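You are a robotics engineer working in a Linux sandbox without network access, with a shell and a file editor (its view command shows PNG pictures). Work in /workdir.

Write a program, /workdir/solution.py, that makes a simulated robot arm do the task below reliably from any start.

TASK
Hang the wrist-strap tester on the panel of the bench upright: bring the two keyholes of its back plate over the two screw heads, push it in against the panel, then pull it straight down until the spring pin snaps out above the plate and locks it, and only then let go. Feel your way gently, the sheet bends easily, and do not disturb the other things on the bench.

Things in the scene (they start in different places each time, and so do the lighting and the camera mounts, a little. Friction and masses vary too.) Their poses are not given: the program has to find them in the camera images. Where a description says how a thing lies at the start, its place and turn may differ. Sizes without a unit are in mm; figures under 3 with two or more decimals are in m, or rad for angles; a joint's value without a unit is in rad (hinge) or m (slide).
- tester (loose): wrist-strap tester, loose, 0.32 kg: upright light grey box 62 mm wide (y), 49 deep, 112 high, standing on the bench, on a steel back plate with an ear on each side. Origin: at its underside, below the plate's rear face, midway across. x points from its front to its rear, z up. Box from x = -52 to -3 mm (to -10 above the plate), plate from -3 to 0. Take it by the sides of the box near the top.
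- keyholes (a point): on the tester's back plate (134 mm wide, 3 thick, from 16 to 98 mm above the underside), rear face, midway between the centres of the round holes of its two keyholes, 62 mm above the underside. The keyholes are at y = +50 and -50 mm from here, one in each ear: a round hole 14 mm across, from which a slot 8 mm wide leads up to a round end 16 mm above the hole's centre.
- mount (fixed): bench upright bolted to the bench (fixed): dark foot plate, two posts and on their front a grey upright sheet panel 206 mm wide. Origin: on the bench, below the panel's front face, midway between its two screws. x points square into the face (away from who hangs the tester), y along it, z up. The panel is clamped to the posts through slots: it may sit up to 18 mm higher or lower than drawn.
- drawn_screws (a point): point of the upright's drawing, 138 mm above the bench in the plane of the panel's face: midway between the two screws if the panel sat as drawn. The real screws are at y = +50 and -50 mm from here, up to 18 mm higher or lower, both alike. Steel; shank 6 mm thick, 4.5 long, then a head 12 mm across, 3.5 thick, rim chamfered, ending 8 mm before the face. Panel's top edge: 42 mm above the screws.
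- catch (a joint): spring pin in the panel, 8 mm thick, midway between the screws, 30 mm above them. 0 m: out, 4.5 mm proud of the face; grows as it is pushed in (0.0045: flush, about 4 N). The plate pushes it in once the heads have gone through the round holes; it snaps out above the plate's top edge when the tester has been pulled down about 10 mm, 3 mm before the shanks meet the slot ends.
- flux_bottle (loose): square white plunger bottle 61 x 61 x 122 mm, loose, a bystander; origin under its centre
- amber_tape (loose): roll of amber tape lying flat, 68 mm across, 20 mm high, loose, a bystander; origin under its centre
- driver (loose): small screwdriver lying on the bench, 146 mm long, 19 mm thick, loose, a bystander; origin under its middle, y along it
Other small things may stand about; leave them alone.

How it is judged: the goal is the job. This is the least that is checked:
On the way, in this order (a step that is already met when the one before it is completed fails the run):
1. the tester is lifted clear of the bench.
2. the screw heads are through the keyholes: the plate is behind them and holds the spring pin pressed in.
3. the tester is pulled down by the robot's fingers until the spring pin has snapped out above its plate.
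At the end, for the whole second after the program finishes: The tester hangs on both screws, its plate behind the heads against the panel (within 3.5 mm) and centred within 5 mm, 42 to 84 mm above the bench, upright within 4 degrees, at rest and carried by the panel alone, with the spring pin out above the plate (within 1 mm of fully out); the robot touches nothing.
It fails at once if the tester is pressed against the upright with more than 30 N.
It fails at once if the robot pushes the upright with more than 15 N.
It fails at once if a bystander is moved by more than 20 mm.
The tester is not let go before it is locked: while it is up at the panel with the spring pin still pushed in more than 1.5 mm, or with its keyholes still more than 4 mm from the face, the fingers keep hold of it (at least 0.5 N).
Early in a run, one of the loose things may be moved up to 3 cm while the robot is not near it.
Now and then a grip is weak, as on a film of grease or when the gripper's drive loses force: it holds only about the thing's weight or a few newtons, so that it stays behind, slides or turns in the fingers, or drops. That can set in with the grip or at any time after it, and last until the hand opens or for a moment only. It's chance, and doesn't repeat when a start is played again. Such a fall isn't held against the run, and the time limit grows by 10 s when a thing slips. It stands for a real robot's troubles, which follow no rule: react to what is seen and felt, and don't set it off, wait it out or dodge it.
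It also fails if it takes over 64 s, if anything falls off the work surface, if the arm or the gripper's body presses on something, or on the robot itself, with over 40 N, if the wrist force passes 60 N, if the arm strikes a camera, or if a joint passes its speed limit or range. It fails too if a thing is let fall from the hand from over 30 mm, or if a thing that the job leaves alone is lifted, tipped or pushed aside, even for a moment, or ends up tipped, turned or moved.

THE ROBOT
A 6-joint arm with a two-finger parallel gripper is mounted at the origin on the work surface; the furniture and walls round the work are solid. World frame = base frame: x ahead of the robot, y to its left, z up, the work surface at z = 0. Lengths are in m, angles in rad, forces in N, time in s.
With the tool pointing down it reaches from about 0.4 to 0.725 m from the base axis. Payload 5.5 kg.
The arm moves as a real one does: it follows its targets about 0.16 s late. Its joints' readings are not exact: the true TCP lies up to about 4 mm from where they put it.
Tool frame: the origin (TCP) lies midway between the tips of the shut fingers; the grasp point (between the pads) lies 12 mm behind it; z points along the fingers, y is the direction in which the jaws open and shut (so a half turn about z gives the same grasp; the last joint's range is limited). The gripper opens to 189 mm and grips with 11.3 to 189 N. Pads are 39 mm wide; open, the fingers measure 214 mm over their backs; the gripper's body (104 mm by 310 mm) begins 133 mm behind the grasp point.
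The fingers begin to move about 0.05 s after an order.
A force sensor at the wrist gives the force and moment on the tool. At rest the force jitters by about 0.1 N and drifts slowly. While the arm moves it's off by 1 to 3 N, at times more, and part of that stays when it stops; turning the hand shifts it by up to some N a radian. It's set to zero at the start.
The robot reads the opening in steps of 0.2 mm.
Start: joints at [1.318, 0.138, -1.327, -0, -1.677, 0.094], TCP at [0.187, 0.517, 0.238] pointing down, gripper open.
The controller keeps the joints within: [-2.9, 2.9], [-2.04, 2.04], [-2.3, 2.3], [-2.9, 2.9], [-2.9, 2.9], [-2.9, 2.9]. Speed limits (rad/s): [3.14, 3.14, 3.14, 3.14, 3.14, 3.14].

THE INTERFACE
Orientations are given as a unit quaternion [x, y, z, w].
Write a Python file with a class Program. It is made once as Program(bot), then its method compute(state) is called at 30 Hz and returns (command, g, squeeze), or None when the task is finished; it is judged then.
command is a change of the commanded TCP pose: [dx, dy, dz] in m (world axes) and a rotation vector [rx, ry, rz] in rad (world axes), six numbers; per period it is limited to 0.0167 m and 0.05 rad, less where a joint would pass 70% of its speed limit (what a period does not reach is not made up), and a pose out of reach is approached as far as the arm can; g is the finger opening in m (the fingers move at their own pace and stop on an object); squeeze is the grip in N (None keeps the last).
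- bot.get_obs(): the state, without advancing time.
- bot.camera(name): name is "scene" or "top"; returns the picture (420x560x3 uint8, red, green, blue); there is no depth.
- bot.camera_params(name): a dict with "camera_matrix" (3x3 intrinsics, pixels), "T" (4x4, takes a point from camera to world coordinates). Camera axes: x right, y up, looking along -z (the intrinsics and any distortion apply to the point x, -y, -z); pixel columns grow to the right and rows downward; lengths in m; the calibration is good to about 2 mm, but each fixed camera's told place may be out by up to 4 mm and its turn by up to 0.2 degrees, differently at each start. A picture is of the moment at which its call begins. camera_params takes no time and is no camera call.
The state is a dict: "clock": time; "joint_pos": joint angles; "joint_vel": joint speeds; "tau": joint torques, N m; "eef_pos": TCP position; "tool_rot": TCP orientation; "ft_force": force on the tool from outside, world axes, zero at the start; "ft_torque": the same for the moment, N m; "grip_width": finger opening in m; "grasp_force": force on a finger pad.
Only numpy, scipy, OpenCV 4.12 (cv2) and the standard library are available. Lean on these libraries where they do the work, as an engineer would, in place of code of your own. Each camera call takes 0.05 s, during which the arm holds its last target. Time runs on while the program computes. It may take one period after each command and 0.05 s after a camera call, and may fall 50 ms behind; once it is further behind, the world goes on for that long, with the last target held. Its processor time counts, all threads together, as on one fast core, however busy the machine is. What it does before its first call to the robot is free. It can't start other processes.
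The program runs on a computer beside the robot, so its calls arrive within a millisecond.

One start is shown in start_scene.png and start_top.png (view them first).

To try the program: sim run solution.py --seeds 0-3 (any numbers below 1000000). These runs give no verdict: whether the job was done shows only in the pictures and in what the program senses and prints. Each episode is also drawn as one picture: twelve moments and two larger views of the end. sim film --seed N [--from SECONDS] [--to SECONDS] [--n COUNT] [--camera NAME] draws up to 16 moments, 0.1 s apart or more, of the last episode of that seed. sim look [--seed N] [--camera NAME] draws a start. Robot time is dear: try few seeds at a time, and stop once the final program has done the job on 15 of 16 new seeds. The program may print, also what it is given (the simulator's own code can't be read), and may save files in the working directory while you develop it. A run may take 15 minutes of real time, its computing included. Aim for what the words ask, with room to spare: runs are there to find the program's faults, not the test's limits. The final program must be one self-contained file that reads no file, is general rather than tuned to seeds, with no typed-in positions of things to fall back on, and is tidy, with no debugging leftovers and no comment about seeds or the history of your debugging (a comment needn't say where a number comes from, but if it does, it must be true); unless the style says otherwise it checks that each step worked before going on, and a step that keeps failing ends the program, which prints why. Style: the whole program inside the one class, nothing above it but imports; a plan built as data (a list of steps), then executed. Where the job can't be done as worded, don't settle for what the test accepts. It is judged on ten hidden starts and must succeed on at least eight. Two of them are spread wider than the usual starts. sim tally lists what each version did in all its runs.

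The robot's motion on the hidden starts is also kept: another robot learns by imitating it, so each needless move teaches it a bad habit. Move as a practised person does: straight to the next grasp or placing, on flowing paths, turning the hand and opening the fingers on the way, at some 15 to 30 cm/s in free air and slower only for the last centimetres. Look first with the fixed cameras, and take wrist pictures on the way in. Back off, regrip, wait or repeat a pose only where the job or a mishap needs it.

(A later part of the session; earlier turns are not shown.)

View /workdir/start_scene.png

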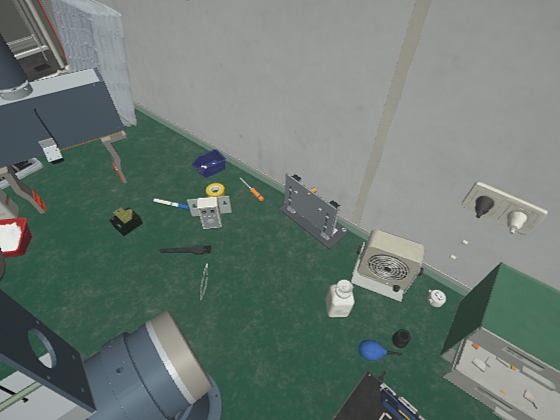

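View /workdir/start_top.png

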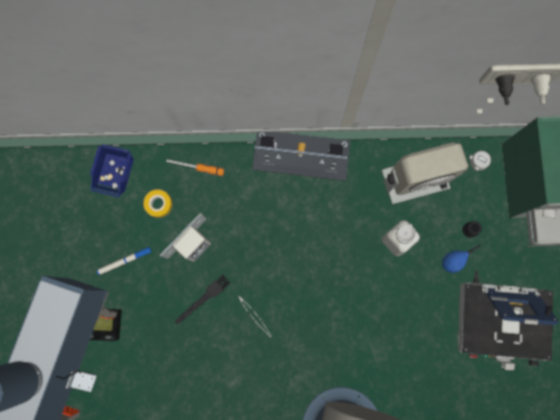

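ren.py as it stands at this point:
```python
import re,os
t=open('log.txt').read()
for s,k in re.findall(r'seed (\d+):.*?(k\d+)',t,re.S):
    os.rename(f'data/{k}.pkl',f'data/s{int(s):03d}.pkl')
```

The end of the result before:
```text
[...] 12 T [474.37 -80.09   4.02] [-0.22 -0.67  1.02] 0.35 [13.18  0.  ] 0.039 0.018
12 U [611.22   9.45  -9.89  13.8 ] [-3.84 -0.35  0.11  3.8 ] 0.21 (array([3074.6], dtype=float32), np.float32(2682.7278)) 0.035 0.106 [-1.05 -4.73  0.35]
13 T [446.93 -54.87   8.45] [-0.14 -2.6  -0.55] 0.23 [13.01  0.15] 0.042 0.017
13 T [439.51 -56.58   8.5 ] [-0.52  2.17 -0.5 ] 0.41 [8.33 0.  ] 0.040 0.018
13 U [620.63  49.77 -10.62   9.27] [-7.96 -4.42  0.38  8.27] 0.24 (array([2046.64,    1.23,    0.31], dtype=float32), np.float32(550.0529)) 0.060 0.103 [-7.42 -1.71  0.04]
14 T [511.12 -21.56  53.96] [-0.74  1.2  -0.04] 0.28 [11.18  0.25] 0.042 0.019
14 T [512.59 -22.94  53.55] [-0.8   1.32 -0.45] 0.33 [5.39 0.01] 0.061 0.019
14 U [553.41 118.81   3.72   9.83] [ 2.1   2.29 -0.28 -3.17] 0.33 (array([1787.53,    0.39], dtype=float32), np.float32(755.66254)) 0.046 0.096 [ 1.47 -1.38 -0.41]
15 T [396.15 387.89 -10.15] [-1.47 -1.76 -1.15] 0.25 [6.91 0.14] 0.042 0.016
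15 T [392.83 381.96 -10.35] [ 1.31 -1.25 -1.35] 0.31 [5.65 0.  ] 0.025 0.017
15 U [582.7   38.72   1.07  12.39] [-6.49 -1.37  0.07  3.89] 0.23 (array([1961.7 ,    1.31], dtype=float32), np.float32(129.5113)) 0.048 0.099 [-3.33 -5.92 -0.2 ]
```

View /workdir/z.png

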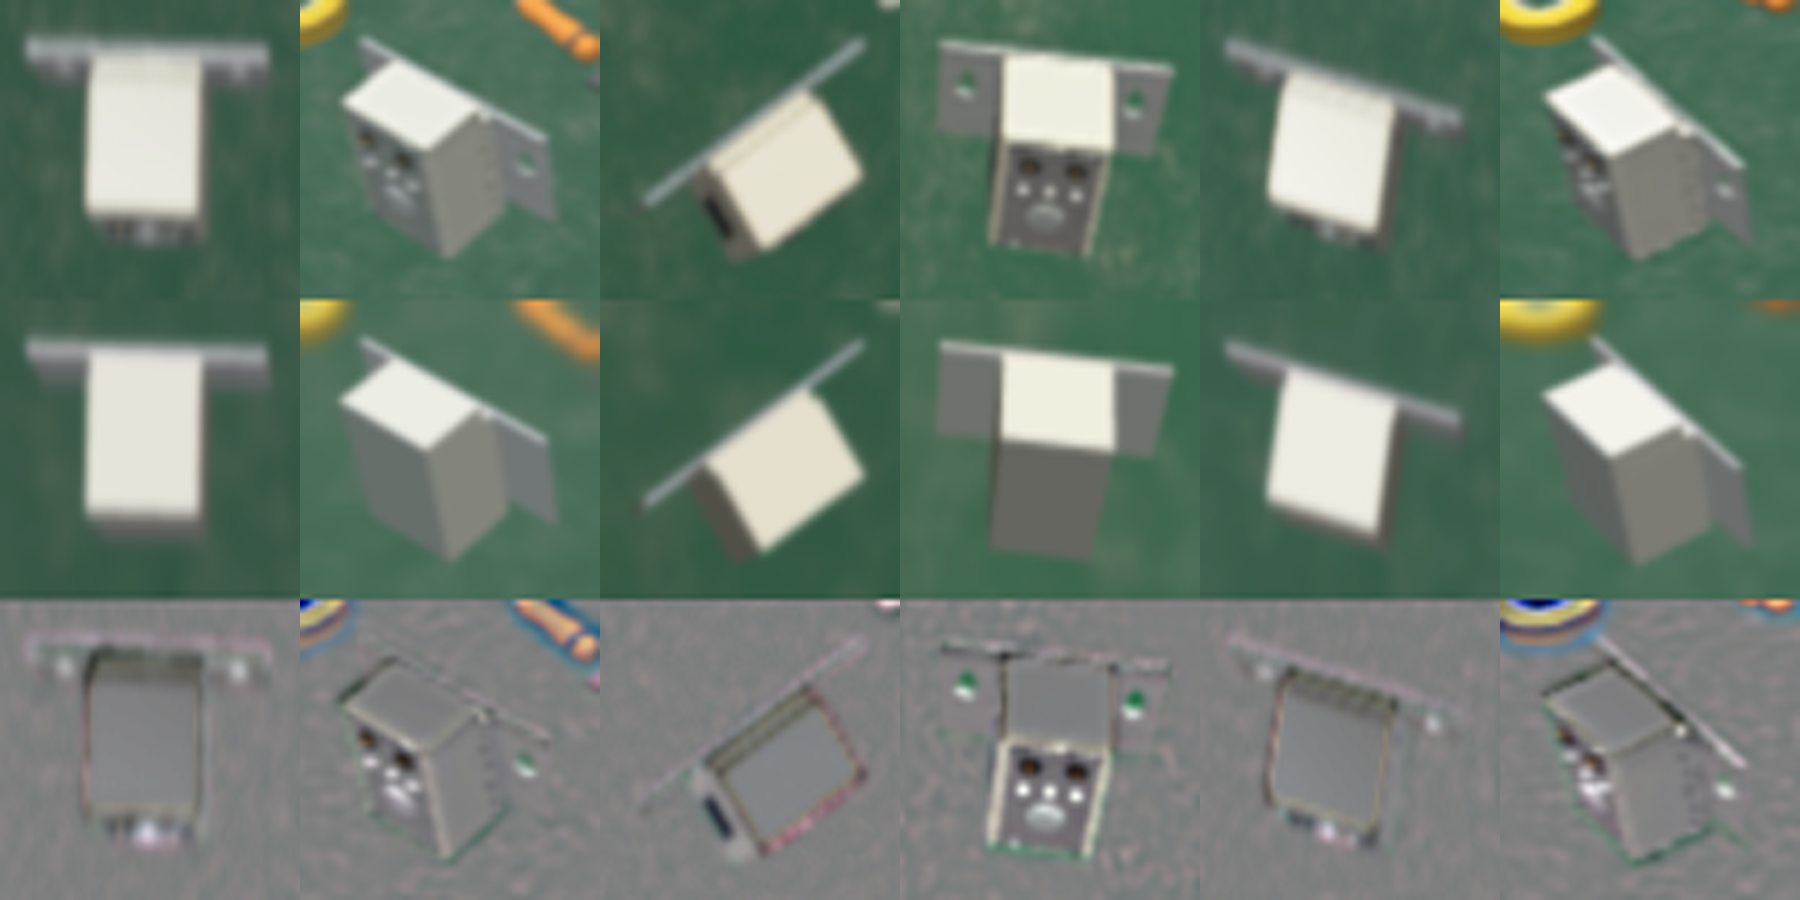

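```bash
cd /workdir; cat > part_main.py <<'E'
import cv2
import numpy as np
from scipy.spatial.transform import Rotation


class Program:
    RATE = 30
    SCREW_Z = 138
    HOLE_Z = 62
    BLUR = {'top': 1.0, 'scene': 0.7}
    FINE = 6
    PIXEL_NOISE = 25
    GRASP = np.array([-31.0, 0, 18])
    SQUEEZE = 70

    def __init__(self, bot):
        cv2.setNumThreads(1)
        self.bot = bot
        self.upright = self.upright_model()
        self.testers = [self.tester_model(b) for b in (False, True)]
        self.strokes, self.target, self.opening = [], None, 189
        self.script = self.run()

    def compute(self, state):
        rot = Rotation.from_quat(state["tool_rot"]) * Rotation.from_quat([1, 0, 0, 0])
        self.state = state
        self.tool = np.r_[np.array(state["eef_pos"]) * 1000, rot.as_euler("xyz", degrees=True)]
        self.force = np.array(state["ft_force"])
        self.width = state["grip_width"] * 1000
        if self.target is None:
            self.target = self.tool.copy()
        if next(self.script, "done") == "done":
            return None
        step = sum((s.pop(0) for s in self.strokes), np.zeros(6))
        self.strokes = [s for s in self.strokes if s]
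        spin = Rotation.from_matrix(self.turn(self.target + step) @ self.turn(self.target).T).as_rotvec()
        self.target = self.target + step
        return np.r_[step[:3] / 1000, spin], self.opening / 1000, self.SQUEEZE

    def stroke(self, change, seconds, delay=0.0, bow=0.0):
        s = (1 - np.cos(np.linspace(0, np.pi, max(2, round(seconds * self.RATE) + 1))))[:, None] / 2
        path = s * change + 4 * s * (1 - s) * bow
        self.strokes.append([np.zeros(6)] * round(delay * self.RATE) + list(np.diff(path, axis=0)))

    def goal(self):
        return self.target + sum((np.sum(s, axis=0) for s in self.strokes), np.zeros(6))

    def until(self, seconds=0.0):
        while max(map(len, self.strokes), default=0) > seconds * self.RATE:
            yield

    def wait(self, seconds):
        for _ in range(round(seconds * self.RATE)):
            yield

    def shifted(self, pose, offset):
        return pose[:6] + np.r_[self.turn(pose) @ offset, 0, 0, 0]

    @staticmethod
    def finish(job):
        try:
            while True:
                next(job)
        except StopIteration as end:
            return end.value

    def standing(self, view, near=None):
        rough = self.spot_tester(view, near)
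        if rough is None:
            return None
        rough = np.r_[rough, 0]
        behind = (view["pos"] - rough[:3]) @ self.turn(rough)[:, 0] > -3
        pose, misfit = yield from self.fit(view, self.testers[int(behind)], rough, rough, [20, 20, 0, 0, 0, 20, 0])
        return pose[:6]

    def run(self):
        top, scene = self.look("top"), self.look("scene")
        a, b = self.finish(self.standing(top)), self.finish(self.standing(scene))
        rough = self.spot_upright(top, scene)
        grasp = self.shifted((a + b) / 2, self.GRASP)
        change = grasp - self.target
        seconds = max(np.hypot(*change[:2]) / 230, abs(change[5]) / 50, 1.2)
        mid = self.target[:2] + change[:2] / 2
        bow = mid * ((np.hypot(*grasp[:2]) + np.hypot(*self.target[:2])) / 2 / np.hypot(*mid) - 1)
        self.stroke(change * [1, 1, 0, 1, 1, 1], seconds, bow=np.r_[bow, 0, 0, 0, 0])
        self.stroke(change * [0, 0, 1, 0, 0, 0], 1.4, delay=seconds - 0.7)
        self.opening = 100
        job = self.fit(scene, self.upright, rough, rough, [20, 20, 0, 0, 0, 20, 20], rounds=10)
        mount = None
        try:
            while True:
                for _ in range(2): next(job)
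                yield
        except StopIteration as e:
            mount = e.value[0]
        print('tester', a, b, 'mount', mount)
        self.mount = mount
        for t in (1.6, 1.3, 1.0, 0.7, 0.4):
            yield from self.until(t)
            self.look("scene")
            yield
        yield from self.until()
        yield from self.wait(0.15)
        self.opening = 40
        yield from self.wait(0.7)
        self.look("scene")
        screws = np.r_[mount[:2], self.SCREW_Z + mount[6], mount[3:6]]
        self.screws = screws
        self.z0 = self.tool[2]
        goal = self.shifted(screws + np.r_[((a - b) / 2)[:3], 0, 0, 0], self.GRASP + [-25, 0, 0])
        change = goal - self.target
        seconds = max(np.hypot(*change[:2]) / 180, abs(change[5]) / 45, 1.0)
        self.stroke(change * [0, 0, 1, 0, 0, 0], 0.8)
        self.stroke(change * [1, 1, 0, 1, 1, 1], seconds, delay=0.25)
        yield from self.until()
        yield from self.wait(0.4)
        R = self.turn(screws)
        for k in range(2):
            view = self.look("scene")
            guess = np.r_[self.shifted(self.tool, -self.GRASP) + np.r_[((b - a) / 2)[:3], 0, 0, 0], 0]
            guess[2] = self.HOLE_Z + self.tool[2] - self.z0
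            pose, mis = self.finish(self.fit(view, self.testers[0], guess, guess, [10, 10, 0, 0, 0, 2, 0], rounds=10, backdrop=scene))
            print('in hand', (pose - guess), mis, 'rel', (pose[:3] - screws[:3]) @ R)
            change = self.shifted(screws, [-13, 0, 0]) - pose[:6]
            change[3:] = 0
            self.stroke(change, 0.4)
            yield from self.until()
            yield from self.wait(0.4)
        f0 = self.force.copy()
        start = self.target.copy()
        for _ in range(150):
            f = (self.force - f0) @ R
            if f[0] < -8 or (self.target - start)[:3] @ R[:, 0] > 18: break
            self.stroke(np.r_[R @ [0.15, 0, 0], 0, 0, 0], 0)
            yield
        yield from self.wait(0.4)
        self.look("scene")
        if (self.target - start)[:3] @ R[:, 0] < 10:
            print('missed'); return
        for _ in range(100):
            f = (self.force - f0) @ R
            if f[2] > 9: break
            self.stroke(np.r_[R @ [0, 0, -0.17], 0, 0, 0], 0)
            yield
        yield from self.wait(0.4)
        self.look("scene")
        self.opening = 80
        yield from self.wait(0.4)
        self.stroke(np.r_[R @ [-20, 0, 70], 0, 0, 0], 0.8)
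        yield from self.until()
        yield from self.wait(0.2)
        self.look("scene")

E
cat > devtail.py <<'E'

import pickle as _pk
_Base = Program
class Program(_Base):
    def __init__(s, bot):
        np.set_printoptions(precision=2, suppress=True, linewidth=200)
        s._log=[]; s._views=[]
        super().__init__(bot)
    def look(s, name):
        v=super().look(name); s._views.append({**v,'name':name,'t':s.state['clock'],'step':getattr(s,'step','')}); return v
    def compute(s, st):
        s.state=st
        try: r=super().compute(st)
        except Exception:
            import traceback; print(traceback.format_exc()); r=None
        s._log.append(dict(st,tool=s.tool,target=s.target.copy(),step=getattr(s,'step','')))
        if r is None or len(s._log)%60==0:
            k='k%d'%int(abs(s._views[0]['pos'][0])*1e4)
            _pk.dump(dict(log=s._log,views=s._views,screws=getattr(s,'screws',None),mount=getattr(s,'mount',None)),open('/workdir/runs/%s.pkl'%k,'wb'))
            if len(s._log)==60 or (r is None and len(s._log)<60): print(k)
        return r
E
cat > go.sh <<'E'
#!/bin/bash
mkdir -p runs
cat part_main.py part_vis.py ${2:-/dev/null} devtail.py > dev.py
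sim run dev.py --seeds $1 > log.txt; cat log.txt
python3 - <<'P'
import re,os
for blk in re.split(r'(?m)^(?=seed \d+)',open('log.txt').read()):
    m=re.match(r'seed (\d+)',blk);k=re.search(r'\bk\d+',blk)
    if m and k and os.path.exists(f'runs/{k[0]}.pkl'): os.rename(f'runs/{k[0]}.pkl',f'runs/r{m[1]}.pkl')
P
E
chmod +x go.sh; ./go.sh 0-1; python3 -c "import matplotlib"
```

```text
seed 0: ran (16.69 s, 0.07 s of it while the program computed)
  peaks (forces smoothed over 0.04 s; joint_speed as a share of its limit): {'wrist_N': 23.89, 'joint_speed': 0.23}
  printed:
    tester [484.17 241.6   62.     0.     0.    -0.77] [480.26 241.83  62.     0.     0.    -0.91] mount [616.42 124.36   0.     0.     0.     8.81 -13.53]
    k3270683
    in hand [-0.69  2.3   0.    0.    0.   -0.39  0.  ] 0.5561568807832755 rel [-25.32   2.84   0.06]
    in hand [-0.64  2.18  0.    0.    0.   -0.67  0.  ] 0.5784444729499458 rel [-12.88  -0.44  -0.2 ]
seed 1: stopped at 3.74 s: the force at the wrist passed 60 N (3.74 s, 0.15 s of it while the program computed)
  peaks (forces smoothed over 0.04 s; joint_speed as a share of its limit): {'wrist_N': 61.2, 'joint_speed': 0.24}
  printed:
    tester [463.43 -51.45  62.     0.     0.    31.68] [467.   -56.78  62.     0.     0.    31.87] mount [570.83 105.67   0.     0.     0.    -4.17  -8.26]
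    k3293181
seed 0 drawn, picture: /workdir/pics/film_20_0.png
seed 1 drawn, picture: /workdir/pics/film_20_1.png
2 run
Traceback (most recent call last):
  File "<string>", line 1, in <module>
    import matplotlib
ModuleNotFoundError: No module named 'matplotlib'
```

View /workdir/pics/film_20_0.png

View /workdir/pics/film_20_1.png

```bash
cd /workdir; cat > show.py <<'E'
import sys,pickle,numpy as np,cv2
from scipy.spatial.transform import Rotation as Rot
np.set_printoptions(precision=2,suppress=True,linewidth=220,floatmode='fixed')
r=pickle.load(open(f'runs/r{sys.argv[1]}.pkl','rb'));t0,t1,n=float(sys.argv[2]),float(sys.argv[3]),int(sys.argv[4])
s=r['screws'] if r['screws'] is not None and len(sys.argv)<6 else np.zeros(6);R=Rot.from_euler('z',s[5],degrees=True).as_matrix()
f=lambda v,p=1:' '.join(f'%6.{p}f'%x for x in v)
for l in r['log'][::n]:
    if t0<=l['clock']<=t1: print('%5.2f'%l['clock'],l['step'][:7],'cmd',f((l['target'][:3]-s[:3])@R),'| at',f((l['tool'][:3]-s[:3])@R,2),f(l['tool'][3:]-s[3:],2),'| F',f(l['ft_force']@R),'M',f(l['ft_torque']@R,2),'w %.1f g %.0f'%(l['grip_width']*1000,l['grasp_force']))
E
cat > views.py <<'E'
import sys,pickle,numpy as np,cv2
r=pickle.load(open(f'runs/r{sys.argv[1]}.pkl','rb'));ims=[]
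for v in r['views']:
    if v['name']!='scene': continue
    P=v['tool'][:3]+[15,0,0];l=(P-v['pos'])@v['rot'];u,w=(l[:2]/l[2]*v['focal']*[-1,1]+v['centre'])
    im=cv2.resize(cv2.getRectSubPix(v['image'],(105,105),(int(u),int(w))),None,fx=4,fy=4,interpolation=cv2.INTER_CUBIC).clip(0,255).astype(np.uint8)
    cv2.putText(im,'%.2f'%v['t'],(5,20),0,.7,(255,255,0),2);ims.append(im)
ims=ims[-16:]
while len(ims)%4: ims.append(ims[0]*0)
cv2.imwrite('z.png',np.vstack([np.hstack(ims[i:i+4]) for i in range(0,len(ims),4)])[...,::-1])
E
python3 views.py 0; python3 show.py 0 0 17 4; python3 show.py 1 0 5 4
```

View /workdir/z.png

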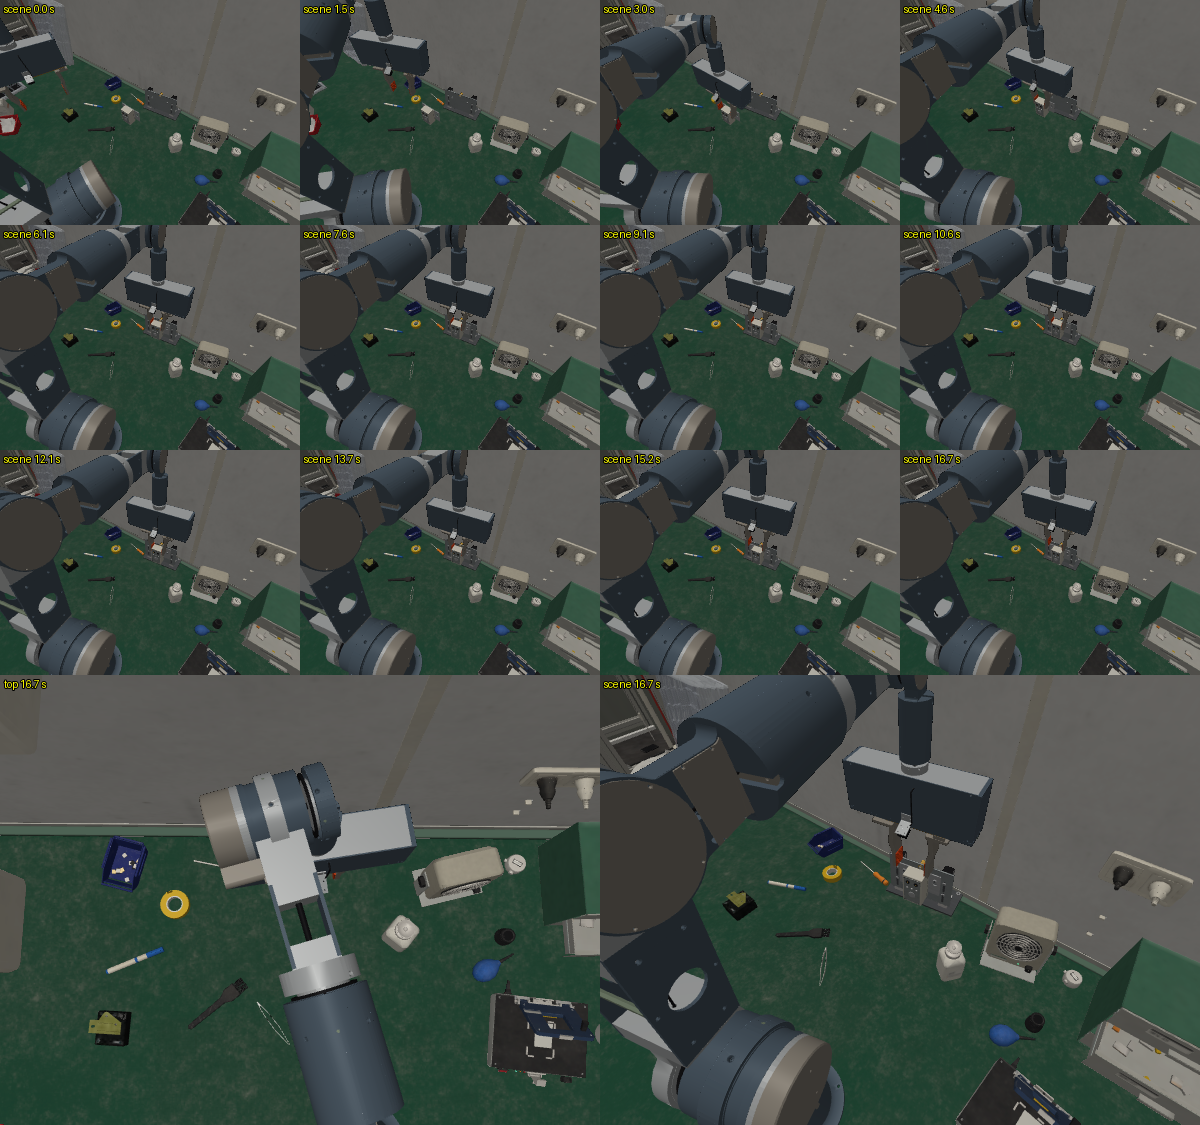

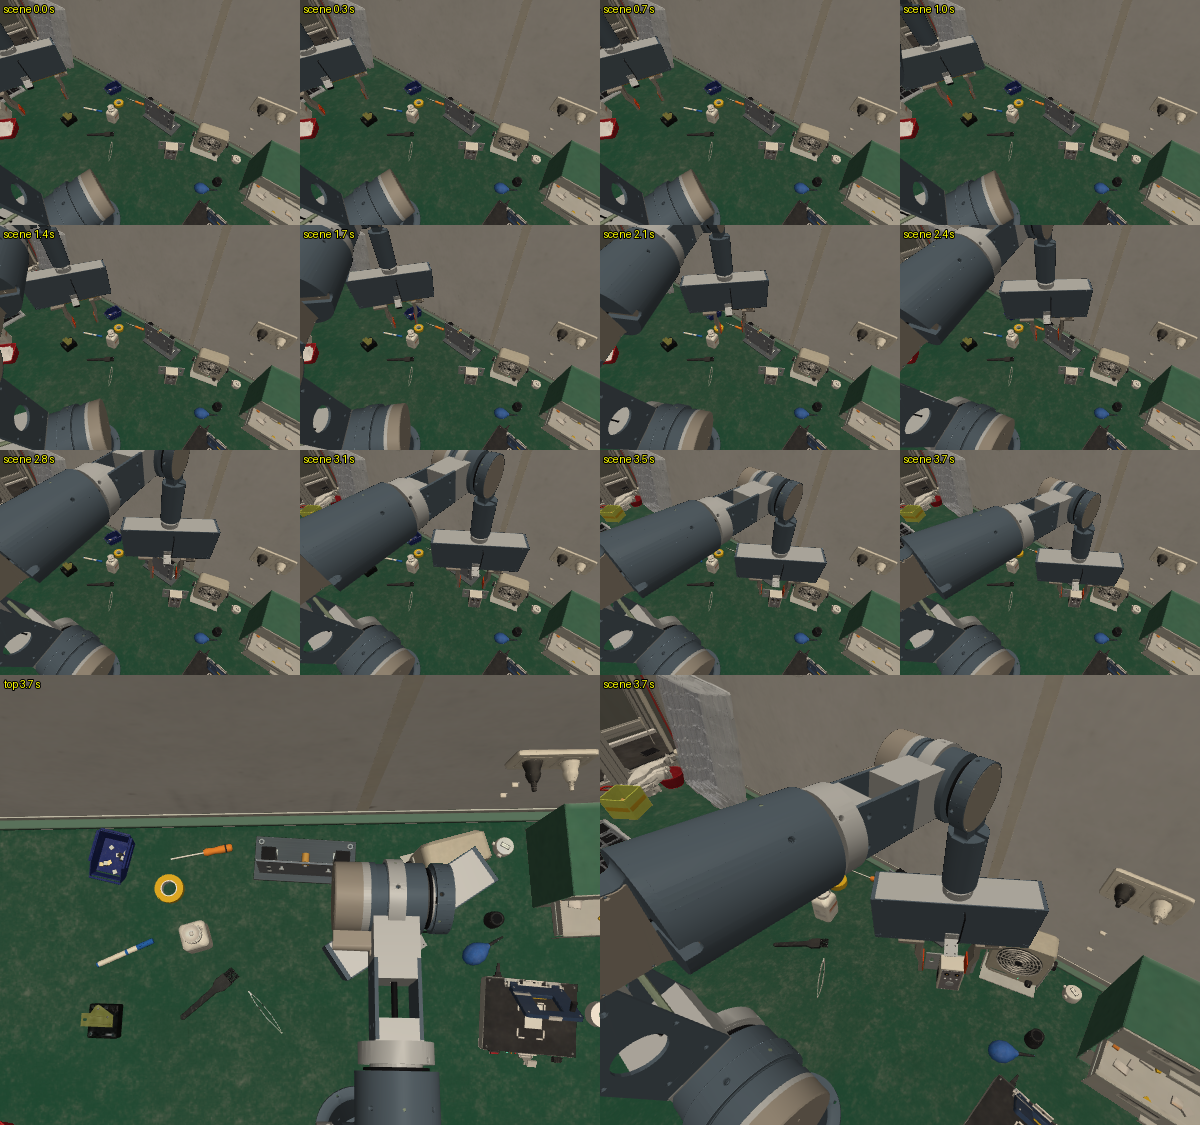

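```text
 0.00  cmd -364.1  453.7  113.6 | at -364.38 453.90 113.57   0.00   0.05  61.32 | F    0.0    0.0    0.0 M  -0.00  -0.00   0.00 w 188.5 g 0
 0.31  cmd -356.5  448.5  113.6 | at -364.34 453.87 113.56   0.00   0.05  61.32 | F   -1.5    0.8    0.0 M   0.09   0.18   0.01 w 174.4 g 0
 0.44  cmd -339.7  436.2  113.6 | at -359.09 451.07 114.51   0.01  -0.05  60.17 | F   -2.0    0.9    0.0 M   0.10   0.20   0.01 w 136.5 g 0
 0.57  cmd -315.8  416.9  113.6 | at -344.83 441.54 115.59   0.03  -0.14  57.02 | F   -1.7    2.2   -0.6 M   0.15   0.16   0.01 w 104.0 g 0
 0.71  cmd -287.3  390.7  113.6 | at -323.46 424.18 115.30   0.02  -0.07  52.02 | F   -1.7    0.8    0.3 M   0.13   0.11   0.02 w 100.3 g 0
 0.84  cmd -257.3  358.3  113.6 | at -296.87 400.23 115.30   0.01  -0.02  45.41 | F   -0.1    0.4   -0.1 M   0.12   0.04   0.01 w 100.0 g 0
 1.02  cmd -228.4  320.9  113.6 | at -257.49 358.86 115.34   0.01  -0.03  34.78 | F    6.4   -4.0   -0.1 M  -0.51  -0.51  -0.06 w 100.0 g 0
 1.16  cmd -202.8  280.7  113.6 | at -235.65 331.46 115.32   0.02  -0.04  28.22 | F    0.8    1.1   -0.1 M   0.19   0.06   0.00 w 100.0 g 0
 1.29  cmd -181.7  240.3  110.1 | at -211.11 295.21 115.25   0.03  -0.05  20.10 | F    0.9   -0.9    0.3 M   0.03  -0.08  -0.01 w 100.0 g 0
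 1.48  cmd -165.7  203.2   99.8 | at -186.00 250.01 112.56   0.04  -0.06  10.67 | F    1.3    0.0    1.3 M   0.11  -0.01  -0.01 w 100.0 g 0
 1.61  cmd -154.7  172.7   83.8 | at -170.63 216.65 104.89   0.05  -0.07   4.07 | F    2.4   -1.0    1.7 M  -0.10  -0.11  -0.03 w 100.0 g 0
 1.79  cmd -148.0  151.6   63.4 | at -156.29 178.65  88.07   0.04  -0.05  -3.05 | F    1.2   -1.8    0.8 M  -0.09  -0.06  -0.02 w 100.0 g 0
 1.93  cmd -145.3  142.1   40.5 | at -149.74 159.43  71.83   0.06  -0.07  -6.58 | F    3.2   -3.2    0.8 M  -0.21  -0.12  -0.03 w 100.0 g 0
 2.11  cmd -145.2  141.7   17.0 | at -145.51 144.69  44.18   0.04  -0.05  -9.19 | F    1.9   -3.5   -0.2 M  -0.23  -0.08  -0.03 w 100.0 g 0
 2.24  cmd -145.2  141.7   -5.0 | at -144.53 142.90  26.59   0.14  -0.19  -9.57 | F    1.9   -3.0    0.3 M  -0.10  -0.06  -0.03 w 100.0 g 0
 2.42  cmd -145.2  141.7  -23.4 | at -144.25 142.68  -0.84   0.18  -0.25  -9.64 | F    1.8   -2.3   -2.6 M  -0.08  -0.04  -0.03 w 100.0 g 0
 2.56  cmd -145.2  141.7  -36.6 | at -144.55 142.50 -16.06   0.13  -0.17  -9.65 | F    1.8   -2.4    0.6 M  -0.08  -0.05  -0.03 w 100.0 g 0
 2.69  cmd -145.2  141.7  -43.6 | at -144.90 142.31 -30.56   0.07  -0.09  -9.65 | F    1.6   -2.4   -1.0 M  -0.08  -0.05  -0.02 w 100.0 g 0
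 2.83  cmd -145.2  141.7  -44.5 | at -145.21 142.13 -39.95   0.03  -0.04  -9.65 | F    1.7   -2.4   -1.1 M  -0.09  -0.05  -0.03 w 100.0 g 0
 2.96  cmd -145.2  141.7  -44.5 | at -145.25 142.10 -43.21   0.03  -0.03  -9.66 | F    1.9   -2.3   -0.3 M  -0.08  -0.05  -0.03 w 100.0 g 0
 3.09  cmd -145.2  141.7  -44.5 | at -145.16 142.13 -43.82   0.03  -0.04  -9.66 | F    2.0   -2.0    0.0 M  -0.09  -0.06  -0.04 w 77.0 g 0
 3.23  cmd -145.2  141.7  -44.5 | at -145.04 142.07 -43.88   0.03  -0.05  -9.67 | F    2.2   -2.3   -1.0 M  -0.12  -0.05  -0.02 w 61.7 g 70
 3.36  cmd -145.2  141.7  -44.5 | at -145.03 142.07 -43.88   0.03  -0.05  -9.67 | F    1.9   -2.4   -1.2 M  -0.10  -0.05  -0.03 w 61.7 g 70
 3.49  cmd -145.2  141.7  -44.5 | at -145.03 142.07 -43.88   0.03  -0.05  -9.67 | F    2.0   -2.4   -1.0 M  -0.11  -0.06  -0.02 w 61.7 g 70
 3.62  cmd -145.2  141.7  -44.2 | at -145.04 142.08 -43.88   0.03  -0.05  -9.67 | F    2.1   -2.3   -1.0 M  -0.10  -0.06  -0.02 w 61.7 g 70
 3.81  cmd -145.2  141.7  -38.0 | at -145.03 142.07 -43.90   0.03  -0.05  -9.67 | F    1.3   -1.7    6.8 M   0.06   0.10  -0.03 w 61.7 g 70
 3.94  cmd -145.0  141.3  -25.2 | at -146.39 141.43 -43.84  -0.07   0.10  -9.67 | F    3.1   -1.3    2.1 M   0.38  -0.78  -0.03 w 61.7 g 70
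 4.08  cmd -139.1  132.2   -9.2 | at -149.14 139.57 -35.67  -0.34   0.49  -9.73 | F    0.5   -1.9   -5.1 M   0.05   0.15  -0.03 w 61.7 g 70
 4.21  cmd -126.4  112.4    5.8 | at -142.58 134.34 -17.76  -0.15   0.23  -9.21 | F    1.1   -0.7   -3.2 M   0.22   0.09  -0.03 w 61.7 g 70
 4.34  cmd -109.1   85.4   15.6 | at -130.54 119.13   0.69   0.06  -0.09  -8.11 | F    0.5   -1.0   -2.4 M   0.17   0.08  -0.02 w 61.7 g 70
 4.47  cmd  -90.2   55.9   18.0 | at -114.74  95.30  12.81   0.09  -0.18  -6.49 | F    1.6   -0.6   -2.8 M   0.04   0.06  -0.03 w 61.7 g 70
 4.61  cmd  -72.9   28.9   18.0 | at -96.62  67.15  18.03   0.07  -0.19  -4.61 | F    1.9   -1.9   -2.6 M  -0.07  -0.02  -0.02 w 61.7 g 70
 4.74  cmd  -60.2    9.1   18.0 | at -79.17  39.54  19.13   0.05  -0.18  -2.79 | F    2.3   -3.6   -3.0 M  -0.21  -0.10  -0.02 w 61.7 g 70
 4.88  cmd  -54.3   -0.0   18.0 | at -65.25  17.29  19.27   0.03  -0.18  -1.33 | F    2.7   -4.3   -3.6 M  -0.31  -0.17  -0.02 w 61.7 g 70
 5.01  cmd  -54.1   -0.4   18.0 | at -57.19   4.30  19.23   0.02  -0.17  -0.47 | F    3.1   -4.3   -3.4 M  -0.34  -0.18  -0.02 w 61.7 g 70
 5.14  cmd  -54.1   -0.4   18.0 | at -54.74   0.58  18.97   0.02  -0.11  -0.14 | F    1.6   -2.6   -3.9 M  -0.14  -0.06  -0.02 w 61.7 g 70
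 5.28  cmd  -54.1   -0.4   18.0 | at -54.19   0.08  18.74   0.01  -0.08  -0.03 | F    1.5   -2.2   -3.4 M  -0.07  -0.03  -0.01 w 61.7 g 70
 5.46  cmd  -52.3   -0.8   18.0 | at -54.04  -0.01  18.53   0.01  -0.06   0.01 | F    1.3   -2.2   -3.4 M  -0.05  -0.00  -0.02 w 61.7 g 70
 5.59  cmd  -46.3   -2.2   18.0 | at -52.69  -0.37  18.49   0.01  -0.05   0.01 | F    0.4   -1.6   -3.5 M  -0.03   0.09  -0.02 w 61.7 g 70
 5.72  cmd  -42.0   -3.2   17.9 | at -48.08  -1.49  18.41   0.01  -0.05   0.01 | F    1.9   -2.4   -3.1 M  -0.06  -0.02  -0.02 w 61.7 g 70
 5.86  cmd  -41.8   -3.3   17.9 | at -43.53  -2.63  18.26   0.01  -0.05  -0.01 | F    2.5   -2.1   -3.5 M  -0.07  -0.13  -0.02 w 61.7 g 70
 5.99  cmd  -41.8   -3.3   17.9 | at -42.02  -3.02  18.29   0.01  -0.04  -0.01 | F    2.1   -1.7   -3.8 M  -0.07  -0.06  -0.02 w 61.7 g 70
 6.12  cmd  -41.8   -3.3   17.9 | at -41.73  -3.06  18.36   0.01  -0.04  -0.00 | F    1.7   -1.9   -3.5 M  -0.06  -0.03  -0.02 w 61.7 g 70
 6.31  cmd  -41.8   -3.2   18.0 | at -41.61  -3.47  18.44  -0.04  -0.05   0.00 | F    1.5   -2.0   -3.8 M  -0.05  -0.02  -0.01 w 61.7 g 70
 6.44  cmd  -41.8   -3.0   18.1 | at -41.61  -3.47  18.44  -0.04  -0.05   0.00 | F    1.6   -1.9   -3.7 M  -0.06  -0.02  -0.02 w 61.7 g 70
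 6.58  cmd  -41.9   -2.8   18.1 | at -41.61  -3.47  18.44  -0.04  -0.05   0.00 | F    1.6   -2.0   -3.7 M  -0.06  -0.03  -0.02 w 61.7 g 70
 6.71  cmd  -41.9   -2.8   18.1 | at -41.61  -3.47  18.44  -0.04  -0.05   0.00 | F    1.4   -1.9   -3.8 M  -0.05  -0.03  -0.02 w 61.7 g 70
 6.84  cmd  -41.9   -2.8   18.1 | at -41.84  -3.50  18.43  -0.05  -0.03   0.00 | F    1.4   -2.0   -3.7 M  -0.06   0.02  -0.02 w 61.7 g 70
 6.97  cmd  -41.9   -2.8   18.1 | at -41.92  -3.51  18.44  -0.05  -0.02   0.00 | F    1.7   -1.8   -3.7 M  -0.05  -0.03  -0.03 w 61.7 g 70
 7.11  cmd  -41.4   -2.8   18.1 | at -41.92  -3.51  18.44  -0.05  -0.02   0.00 | F    1.6   -1.8   -3.8 M  -0.05  -0.02  -0.02 w 61.7 g 70
 7.24  cmd  -40.8   -2.8   18.1 | at -41.39  -3.44  18.89  -0.04  -0.07   0.00 | F    2.3   -1.7   -3.4 M  -0.04  -0.08  -0.02 w 61.7 g 70
 7.38  cmd  -40.2   -2.8   18.1 | at -40.68  -3.35  18.89  -0.04  -0.09   0.00 | F    2.2   -2.0   -3.7 M  -0.06  -0.01  -0.02 w 61.7 g 70
 7.51  cmd  -39.6   -2.8   18.1 | at -40.24  -3.30  18.75  -0.04  -0.06   0.00 | F    1.5   -1.9   -3.8 M  -0.07   0.01  -0.03 w 61.7 g 70
 7.64  cmd  -39.0   -2.8   18.1 | at -39.74  -3.23  18.66  -0.04  -0.05   0.00 | F    1.9   -1.9   -3.6 M  -0.05  -0.03  -0.03 w 61.7 g 70
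 7.78  cmd  -38.4   -2.8   18.1 | at -39.11  -3.14  18.63  -0.04  -0.05   0.00 | F    1.8   -1.9   -3.6 M  -0.05  -0.03  -0.02 w 61.7 g 70
 7.91  cmd  -37.8   -2.8   18.1 | at -38.51  -3.06  18.61  -0.04  -0.05   0.00 | F    1.8   -2.0   -3.6 M  -0.05  -0.03  -0.02 w 61.7 g 70
 8.04  cmd  -37.2   -2.8   18.1 | at -37.90  -2.98  18.61  -0.04  -0.05   0.00 | F    1.7   -1.8   -3.6 M  -0.05  -0.03  -0.03 w 61.7 g 70
 8.18  cmd  -36.6   -2.8   18.1 | at -37.30  -2.90  18.60  -0.04  -0.05   0.00 | F    1.9   -1.8   -3.5 M  -0.05  -0.02  -0.02 w 61.7 g 70
 8.31  cmd  -36.0   -2.8   18.1 | at -36.70  -2.82  18.60  -0.04  -0.05   0.00 | F    1.6   -2.1   -3.4 M  -0.05  -0.02  -0.03 w 61.7 g 70
 8.44  cmd  -35.4   -2.8   18.1 | at -36.10  -2.75  18.61  -0.04  -0.05   0.00 | F    1.4   -1.9   -3.5 M  -0.06  -0.02  -0.02 w 61.7 g 70
 8.57  cmd  -34.8   -2.8   18.1 | at -35.50  -2.67  18.61  -0.04  -0.05   0.00 | F    1.6   -2.2   -3.5 M  -0.06  -0.02  -0.02 w 61.7 g 70
 8.71  cmd  -34.2   -2.8   18.1 | at -35.15  -2.62  18.55  -0.05  -0.02   0.00 | F    0.2   -2.4   -3.2 M  -0.09   0.38  -0.03 w 61.7 g 70
 8.84  cmd  -33.6   -2.8   18.1 | at -34.54  -2.54  18.53  -0.05  -0.02   0.00 | F   -0.0   -2.4   -3.4 M  -0.15   0.48  -0.03 w 61.7 g 70
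 8.97  cmd  -33.0   -2.8   18.1 | at -33.92  -2.46  18.53  -0.05  -0.03   0.00 | F   -0.4   -2.8   -3.5 M  -0.17   0.58  -0.03 w 61.7 g 70
 9.11  cmd  -32.4   -2.8   18.1 | at -33.27  -2.60  18.54  -0.05  -0.03   0.02 | F   -1.1   -1.8   -3.5 M   0.06   0.71  -0.01 w 61.7 g 70
 9.24  cmd  -31.8   -2.8   18.1 | at -32.71  -2.54  18.51  -0.00  -0.03  -0.00 | F   -1.3   -2.2   -3.2 M  -0.11   0.80  -0.03 w 61.7 g 70
 9.38  cmd  -31.2   -2.8   18.1 | at -32.09  -2.56  18.51   0.01  -0.03  -0.00 | F   -1.3   -1.6   -3.2 M   0.07   0.90  -0.00 w 61.7 g 70
 9.51  cmd  -30.6   -2.8   18.1 | at -31.49  -2.58  18.51   0.01  -0.03  -0.00 | F   -1.8   -1.4   -3.5 M   0.11   1.00  -0.01 w 61.7 g 70
 9.64  cmd  -30.0   -2.8   18.1 | at -31.34  -2.66  18.43   0.00   0.03  -0.01 | F   -5.0   -1.7   -2.4 M   0.11   1.98  -0.21 w 61.7 g 70
 9.78  cmd  -29.9   -2.8   18.1 | at -31.31  -2.74  18.29  -0.01   0.09  -0.02 | F   -8.0   -1.5   -1.7 M   0.10   2.73  -0.38 w 61.7 g 70
 9.91  cmd  -29.9   -2.8   18.1 | at -31.30  -2.78  18.21  -0.01   0.13  -0.03 | F   -8.9   -1.5   -1.6 M   0.10   2.99  -0.44 w 61.7 g 70
10.04  cmd  -29.9   -2.8   18.1 | at -31.29  -2.78  18.20  -0.01   0.13  -0.03 | F   -9.2   -1.3   -1.3 M   0.11   3.06  -0.45 w 61.7 g 70
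10.22  cmd  -29.9   -2.8   17.6 | at -31.29  -2.79  18.20  -0.01   0.13  -0.03 | F   -9.1   -1.2   -1.2 M   0.10   3.08  -0.45 w 61.7 g 70
10.36  cmd  -29.9   -2.8   16.9 | at -31.30  -2.79  18.17  -0.01   0.14  -0.03 | F   -8.6   -2.1   -1.3 M  -0.06   2.94  -0.45 w 61.7 g 70
10.49  cmd  -29.9   -2.8   16.3 | at -31.31  -2.80  18.10  -0.02   0.14  -0.03 | F   -8.2   -2.4   -1.6 M  -0.17   2.76  -0.42 w 61.7 g 70
10.62  cmd  -29.9   -2.8   15.6 | at -31.31  -2.80  18.04  -0.02   0.15  -0.03 | F   -7.4   -2.3   -1.5 M  -0.19   2.56  -0.38 w 61.7 g 70
10.76  cmd  -29.9   -2.8   14.9 | at -31.32  -2.81  17.96  -0.02   0.16  -0.03 | F   -6.8   -2.5   -1.7 M  -0.17   2.36  -0.34 w 61.7 g 70
10.89  cmd  -29.9   -2.8   14.2 | at -31.29  -2.80  17.87  -0.02   0.16  -0.03 | F   -9.9   -2.5   -0.7 M  -0.24   3.30  -0.54 w 61.7 g 70
11.03  cmd  -29.9   -2.8   13.5 | at -31.25  -2.79  17.78  -0.02   0.16  -0.03 | F  -13.2   -2.4   -0.3 M  -0.32   4.25  -0.75 w 61.7 g 70
11.16  cmd  -29.9   -2.8   12.9 | at -31.21  -2.79  17.69  -0.02   0.16  -0.04 | F  -16.7   -2.7    0.3 M  -0.41   5.23  -0.95 w 61.7 g 70
11.29  cmd  -29.9   -2.8   12.2 | at -31.18  -2.78  17.59  -0.02   0.16  -0.04 | F  -19.8   -2.9    0.8 M  -0.51   6.19  -1.16 w 61.7 g 70
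11.43  cmd  -29.9   -2.8   11.5 | at -31.15  -2.77  17.50  -0.02   0.16  -0.04 | F  -22.9   -3.2    1.5 M  -0.60   7.14  -1.37 w 61.7 g 70
11.56  cmd  -29.9   -2.8   10.8 | at -31.16  -2.78  16.76  -0.02   0.16  -0.04 | F  -21.7   -3.3    1.4 M  -0.63   6.72  -1.29 w 61.7 g 70
11.69  cmd  -29.9   -2.8   10.1 | at -31.16  -2.79  16.15  -0.02   0.15  -0.04 | F  -21.9   -3.2    1.5 M  -0.63   6.76  -1.30 w 61.7 g 70
11.82  cmd  -29.9   -2.8    9.5 | at -31.16  -2.79  15.52  -0.02   0.15  -0.04 | F  -21.6   -3.2    2.1 M  -0.63   6.80  -1.32 w 61.7 g 70
11.96  cmd  -29.9   -2.8    8.8 | at -31.17  -2.78  14.63  -0.02   0.16  -0.04 | F  -21.1   -3.2    1.1 M  -0.62   6.70  -1.30 w 61.7 g 70
12.09  cmd  -29.9   -2.8    8.1 | at -31.17  -2.78  13.93  -0.02   0.17  -0.04 | F  -21.0   -3.1    1.3 M  -0.63   6.71  -1.30 w 61.7 g 70
12.22  cmd  -29.9   -2.8    7.4 | at -31.17  -2.79  13.25  -0.02   0.17  -0.04 | F  -21.6   -2.8    1.3 M  -0.63   6.71  -1.30 w 61.7 g 70
12.36  cmd  -29.9   -2.8    6.7 | at -31.17  -2.79  12.56  -0.02   0.17  -0.04 | F  -21.3   -3.1    0.7 M  -0.63   6.71  -1.30 w 61.7 g 70
12.49  cmd  -29.9   -2.8    6.1 | at -31.17  -2.78  11.86  -0.02   0.17  -0.04 | F  -21.4   -2.9    1.3 M  -0.63   6.71  -1.30 w 61.7 g 70
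12.62  cmd  -29.9   -2.8    5.4 | at -31.17  -2.78  11.18  -0.02   0.17  -0.04 | F  -21.4   -3.1    1.1 M  -0.63   6.72  -1.30 w 61.7 g 70
12.76  cmd  -29.9   -2.8    4.7 | at -31.17  -2.78  10.50  -0.02   0.17  -0.04 | F  -21.5   -3.1    1.2 M  -0.63   6.72  -1.32 w 61.7 g 70
12.89  cmd  -29.9   -2.8    4.0 | at -31.17  -2.78   9.64  -0.02   0.18  -0.04 | F  -20.8   -3.1   -1.5 M  -0.61   6.56  -1.30 w 61.7 g 70
13.03  cmd  -29.9   -2.8    3.3 | at -31.17  -2.78   8.90  -0.02   0.18  -0.04 | F  -20.6   -3.5   -0.8 M  -0.66   6.55  -1.44 w 61.7 g 70
13.16  cmd  -29.9   -2.8    2.7 | at -31.16  -2.79   8.44  -0.02   0.17  -0.05 | F  -21.4   -3.4    1.4 M  -0.72   6.73  -1.52 w 61.7 g 70
13.29  cmd  -29.9   -2.8    2.0 | at -31.16  -2.79   7.86  -0.02   0.17  -0.05 | F  -21.7   -3.3    1.3 M  -0.74   6.78  -1.53 w 61.7 g 70
13.43  cmd  -29.9   -2.8    1.3 | at -31.16  -2.79   7.28  -0.02   0.16  -0.05 | F  -21.8   -3.3    1.5 M  -0.74   6.82  -1.53 w 61.7 g 70
13.56  cmd  -29.9   -2.8    1.1 | at -31.16  -2.79   6.49  -0.02   0.17  -0.05 | F  -21.7   -3.4    1.2 M  -0.73   6.75  -1.52 w 61.7 g 70
13.69  cmd  -29.9   -2.8    1.1 | at -31.17  -2.78   6.07  -0.02   0.17  -0.05 | F  -21.3   -3.1    1.5 M  -0.73   6.74  -1.52 w 61.7 g 70
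13.82  cmd  -29.9   -2.8    1.1 | at -31.16  -2.79   6.00  -0.02   0.17  -0.05 | F  -21.5   -3.3    1.4 M  -0.73   6.75  -1.52 w 61.7 g 70
14.01  cmd  -29.9   -2.8    1.1 | at -30.50  -2.71   6.05  -0.01   0.10  -0.02 | F    1.9   -2.8    0.7 M  -0.16  -0.30  -0.01 w 62.9 g 0
14.14  cmd  -29.9   -2.8    1.1 | at -26.61  -2.20   6.05   0.05  -0.37  -0.00 | F    1.5   -1.8   -0.8 M  -0.04   0.00  -0.02 w 78.5 g 0
14.28  cmd  -29.9   -2.8    1.1 | at -27.62  -2.33   4.43   0.04  -0.27  -0.00 | F    2.0   -2.0    0.7 M  -0.05  -0.28   0.01 w 79.9 g 1
14.41  cmd  -30.6   -2.8    3.8 | at -28.63  -2.45   3.06   0.02  -0.16   0.04 | F   -9.2   -1.3    5.5 M  -0.14   2.48  -0.34 w 80.1 g 3
14.54  cmd  -33.8   -2.8   14.8 | at -28.97  -2.50   2.90   0.02  -0.13   0.04 | F    0.1   -1.5    1.9 M   0.04   0.44  -0.09 w 80.1 g 1
14.68  cmd  -38.6   -2.8   31.6 | at -34.87  -3.27   6.80  -0.04   0.35   0.04 | F    0.7   -1.8   -3.3 M  -0.02   0.09  -0.03 w 80.1 g 0
14.81  cmd  -43.7   -2.8   49.5 | at -39.34  -3.85  22.33  -0.04   0.34   0.02 | F    2.2   -1.6   -0.1 M  -0.05  -0.09  -0.03 w 80.1 g 0
14.94  cmd  -47.8   -2.8   63.9 | at -42.70  -4.29  41.95  -0.01   0.11  -0.10 | F    1.2   -2.4    0.3 M  -0.06  -0.06  -0.02 w 80.1 g 0
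15.07  cmd  -49.8   -2.8   70.8 | at -46.35  -3.96  58.41   0.00  -0.01  -0.10 | F    1.3   -1.8    1.4 M  -0.07  -0.02  -0.02 w 80.1 g 0
15.21  cmd  -49.9   -2.8   71.1 | at -48.76  -3.33  68.09   0.01  -0.05  -0.05 | F    1.2   -2.1    1.3 M  -0.06  -0.01  -0.01 w 80.1 g 0
15.34  cmd  -49.9   -2.8   71.1 | at -49.61  -2.91  70.77   0.01  -0.04  -0.02 | F    1.5   -2.0    0.0 M  -0.06  -0.04  -0.02 w 80.1 g 0
 0.00  cmd  187.0  517.0  238.0 | at 186.82 517.10 238.03   0.00   0.05  70.13 | F    0.0    0.0    0.0 M   0.00   0.00   0.00 w 188.5 g 0
 0.38  cmd  192.3  514.2  238.0 | at 186.82 517.09 238.03   0.00   0.05  70.13 | F    0.0    0.1   -0.2 M  -0.00  -0.01  -0.01 w 174.4 g 0
 0.52  cmd  204.3  507.5  238.0 | at 190.18 515.97 238.97   0.01  -0.05  69.92 | F   -1.9    1.0    0.0 M   0.06   0.15  -0.00 w 136.5 g 0
 0.65  cmd  222.3  496.9  238.0 | at 200.39 511.12 240.12   0.02  -0.15  69.31 | F   -1.0    0.9   -0.2 M   0.07   0.13   0.00 w 104.0 g 0
 0.78  cmd  245.1  481.9  238.0 | at 216.40 500.85 239.42   0.01  -0.03  68.25 | F   -0.9    0.9   -0.5 M   0.08   0.11   0.01 w 100.3 g 0
 0.92  cmd  271.3  462.5  238.0 | at 237.45 486.77 239.09   0.00   0.05  66.80 | F   -1.5    0.1   -0.2 M  -0.02   0.12   0.01 w 100.0 g 0
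 1.05  cmd  299.6  438.2  238.0 | at 262.52 469.15 239.10   0.01   0.02  65.02 | F   -1.2    0.6    0.6 M   0.09   0.05   0.01 w 100.0 g 0
 1.18  cmd  328.1  409.1  238.0 | at 289.99 446.70 239.11   0.01   0.02  62.91 | F   -1.2    0.8   -0.2 M   0.10   0.02   0.00 w 100.0 g 0
 1.32  cmd  355.6  375.2  238.0 | at 318.40 419.41 239.13   0.01   0.01  60.53 | F   -0.2    0.6    0.9 M   0.10  -0.00   0.01 w 100.0 g 0
 1.45  cmd  380.6  336.8  238.0 | at 346.25 387.28 239.15   0.01   0.01  57.93 | F    1.0    1.5   -0.4 M   0.10  -0.03   0.01 w 100.0 g 0
 1.58  cmd  402.2  294.4  238.0 | at 372.17 350.50 239.18   0.01  -0.00  55.18 | F   -0.3    1.4   -0.8 M   0.08  -0.06   0.00 w 100.0 g 0
 1.72  cmd  419.7  248.9  238.0 | at 395.02 309.57 239.22   0.01  -0.01  52.32 | F   -0.4    0.2   -0.2 M   0.07  -0.07   0.00 w 100.0 g 0
 1.85  cmd  432.7  201.4  238.0 | at 414.06 265.26 239.26   0.00  -0.02  49.44 | F    0.7    0.8    1.9 M   0.05  -0.07  -0.00 w 100.0 g 0
 1.98  cmd  441.4  153.3  238.0 | at 429.04 218.71 239.30  -0.01  -0.07  46.58 | F   -0.3    0.1    0.3 M   0.02  -0.08  -0.00 w 100.0 g 0
 2.12  cmd  446.3  106.1  238.0 | at 439.89 171.12 239.32  -0.04  -0.14  43.83 | F   -0.4    0.3   -0.4 M  -0.00  -0.06   0.00 w 100.0 g 0
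```

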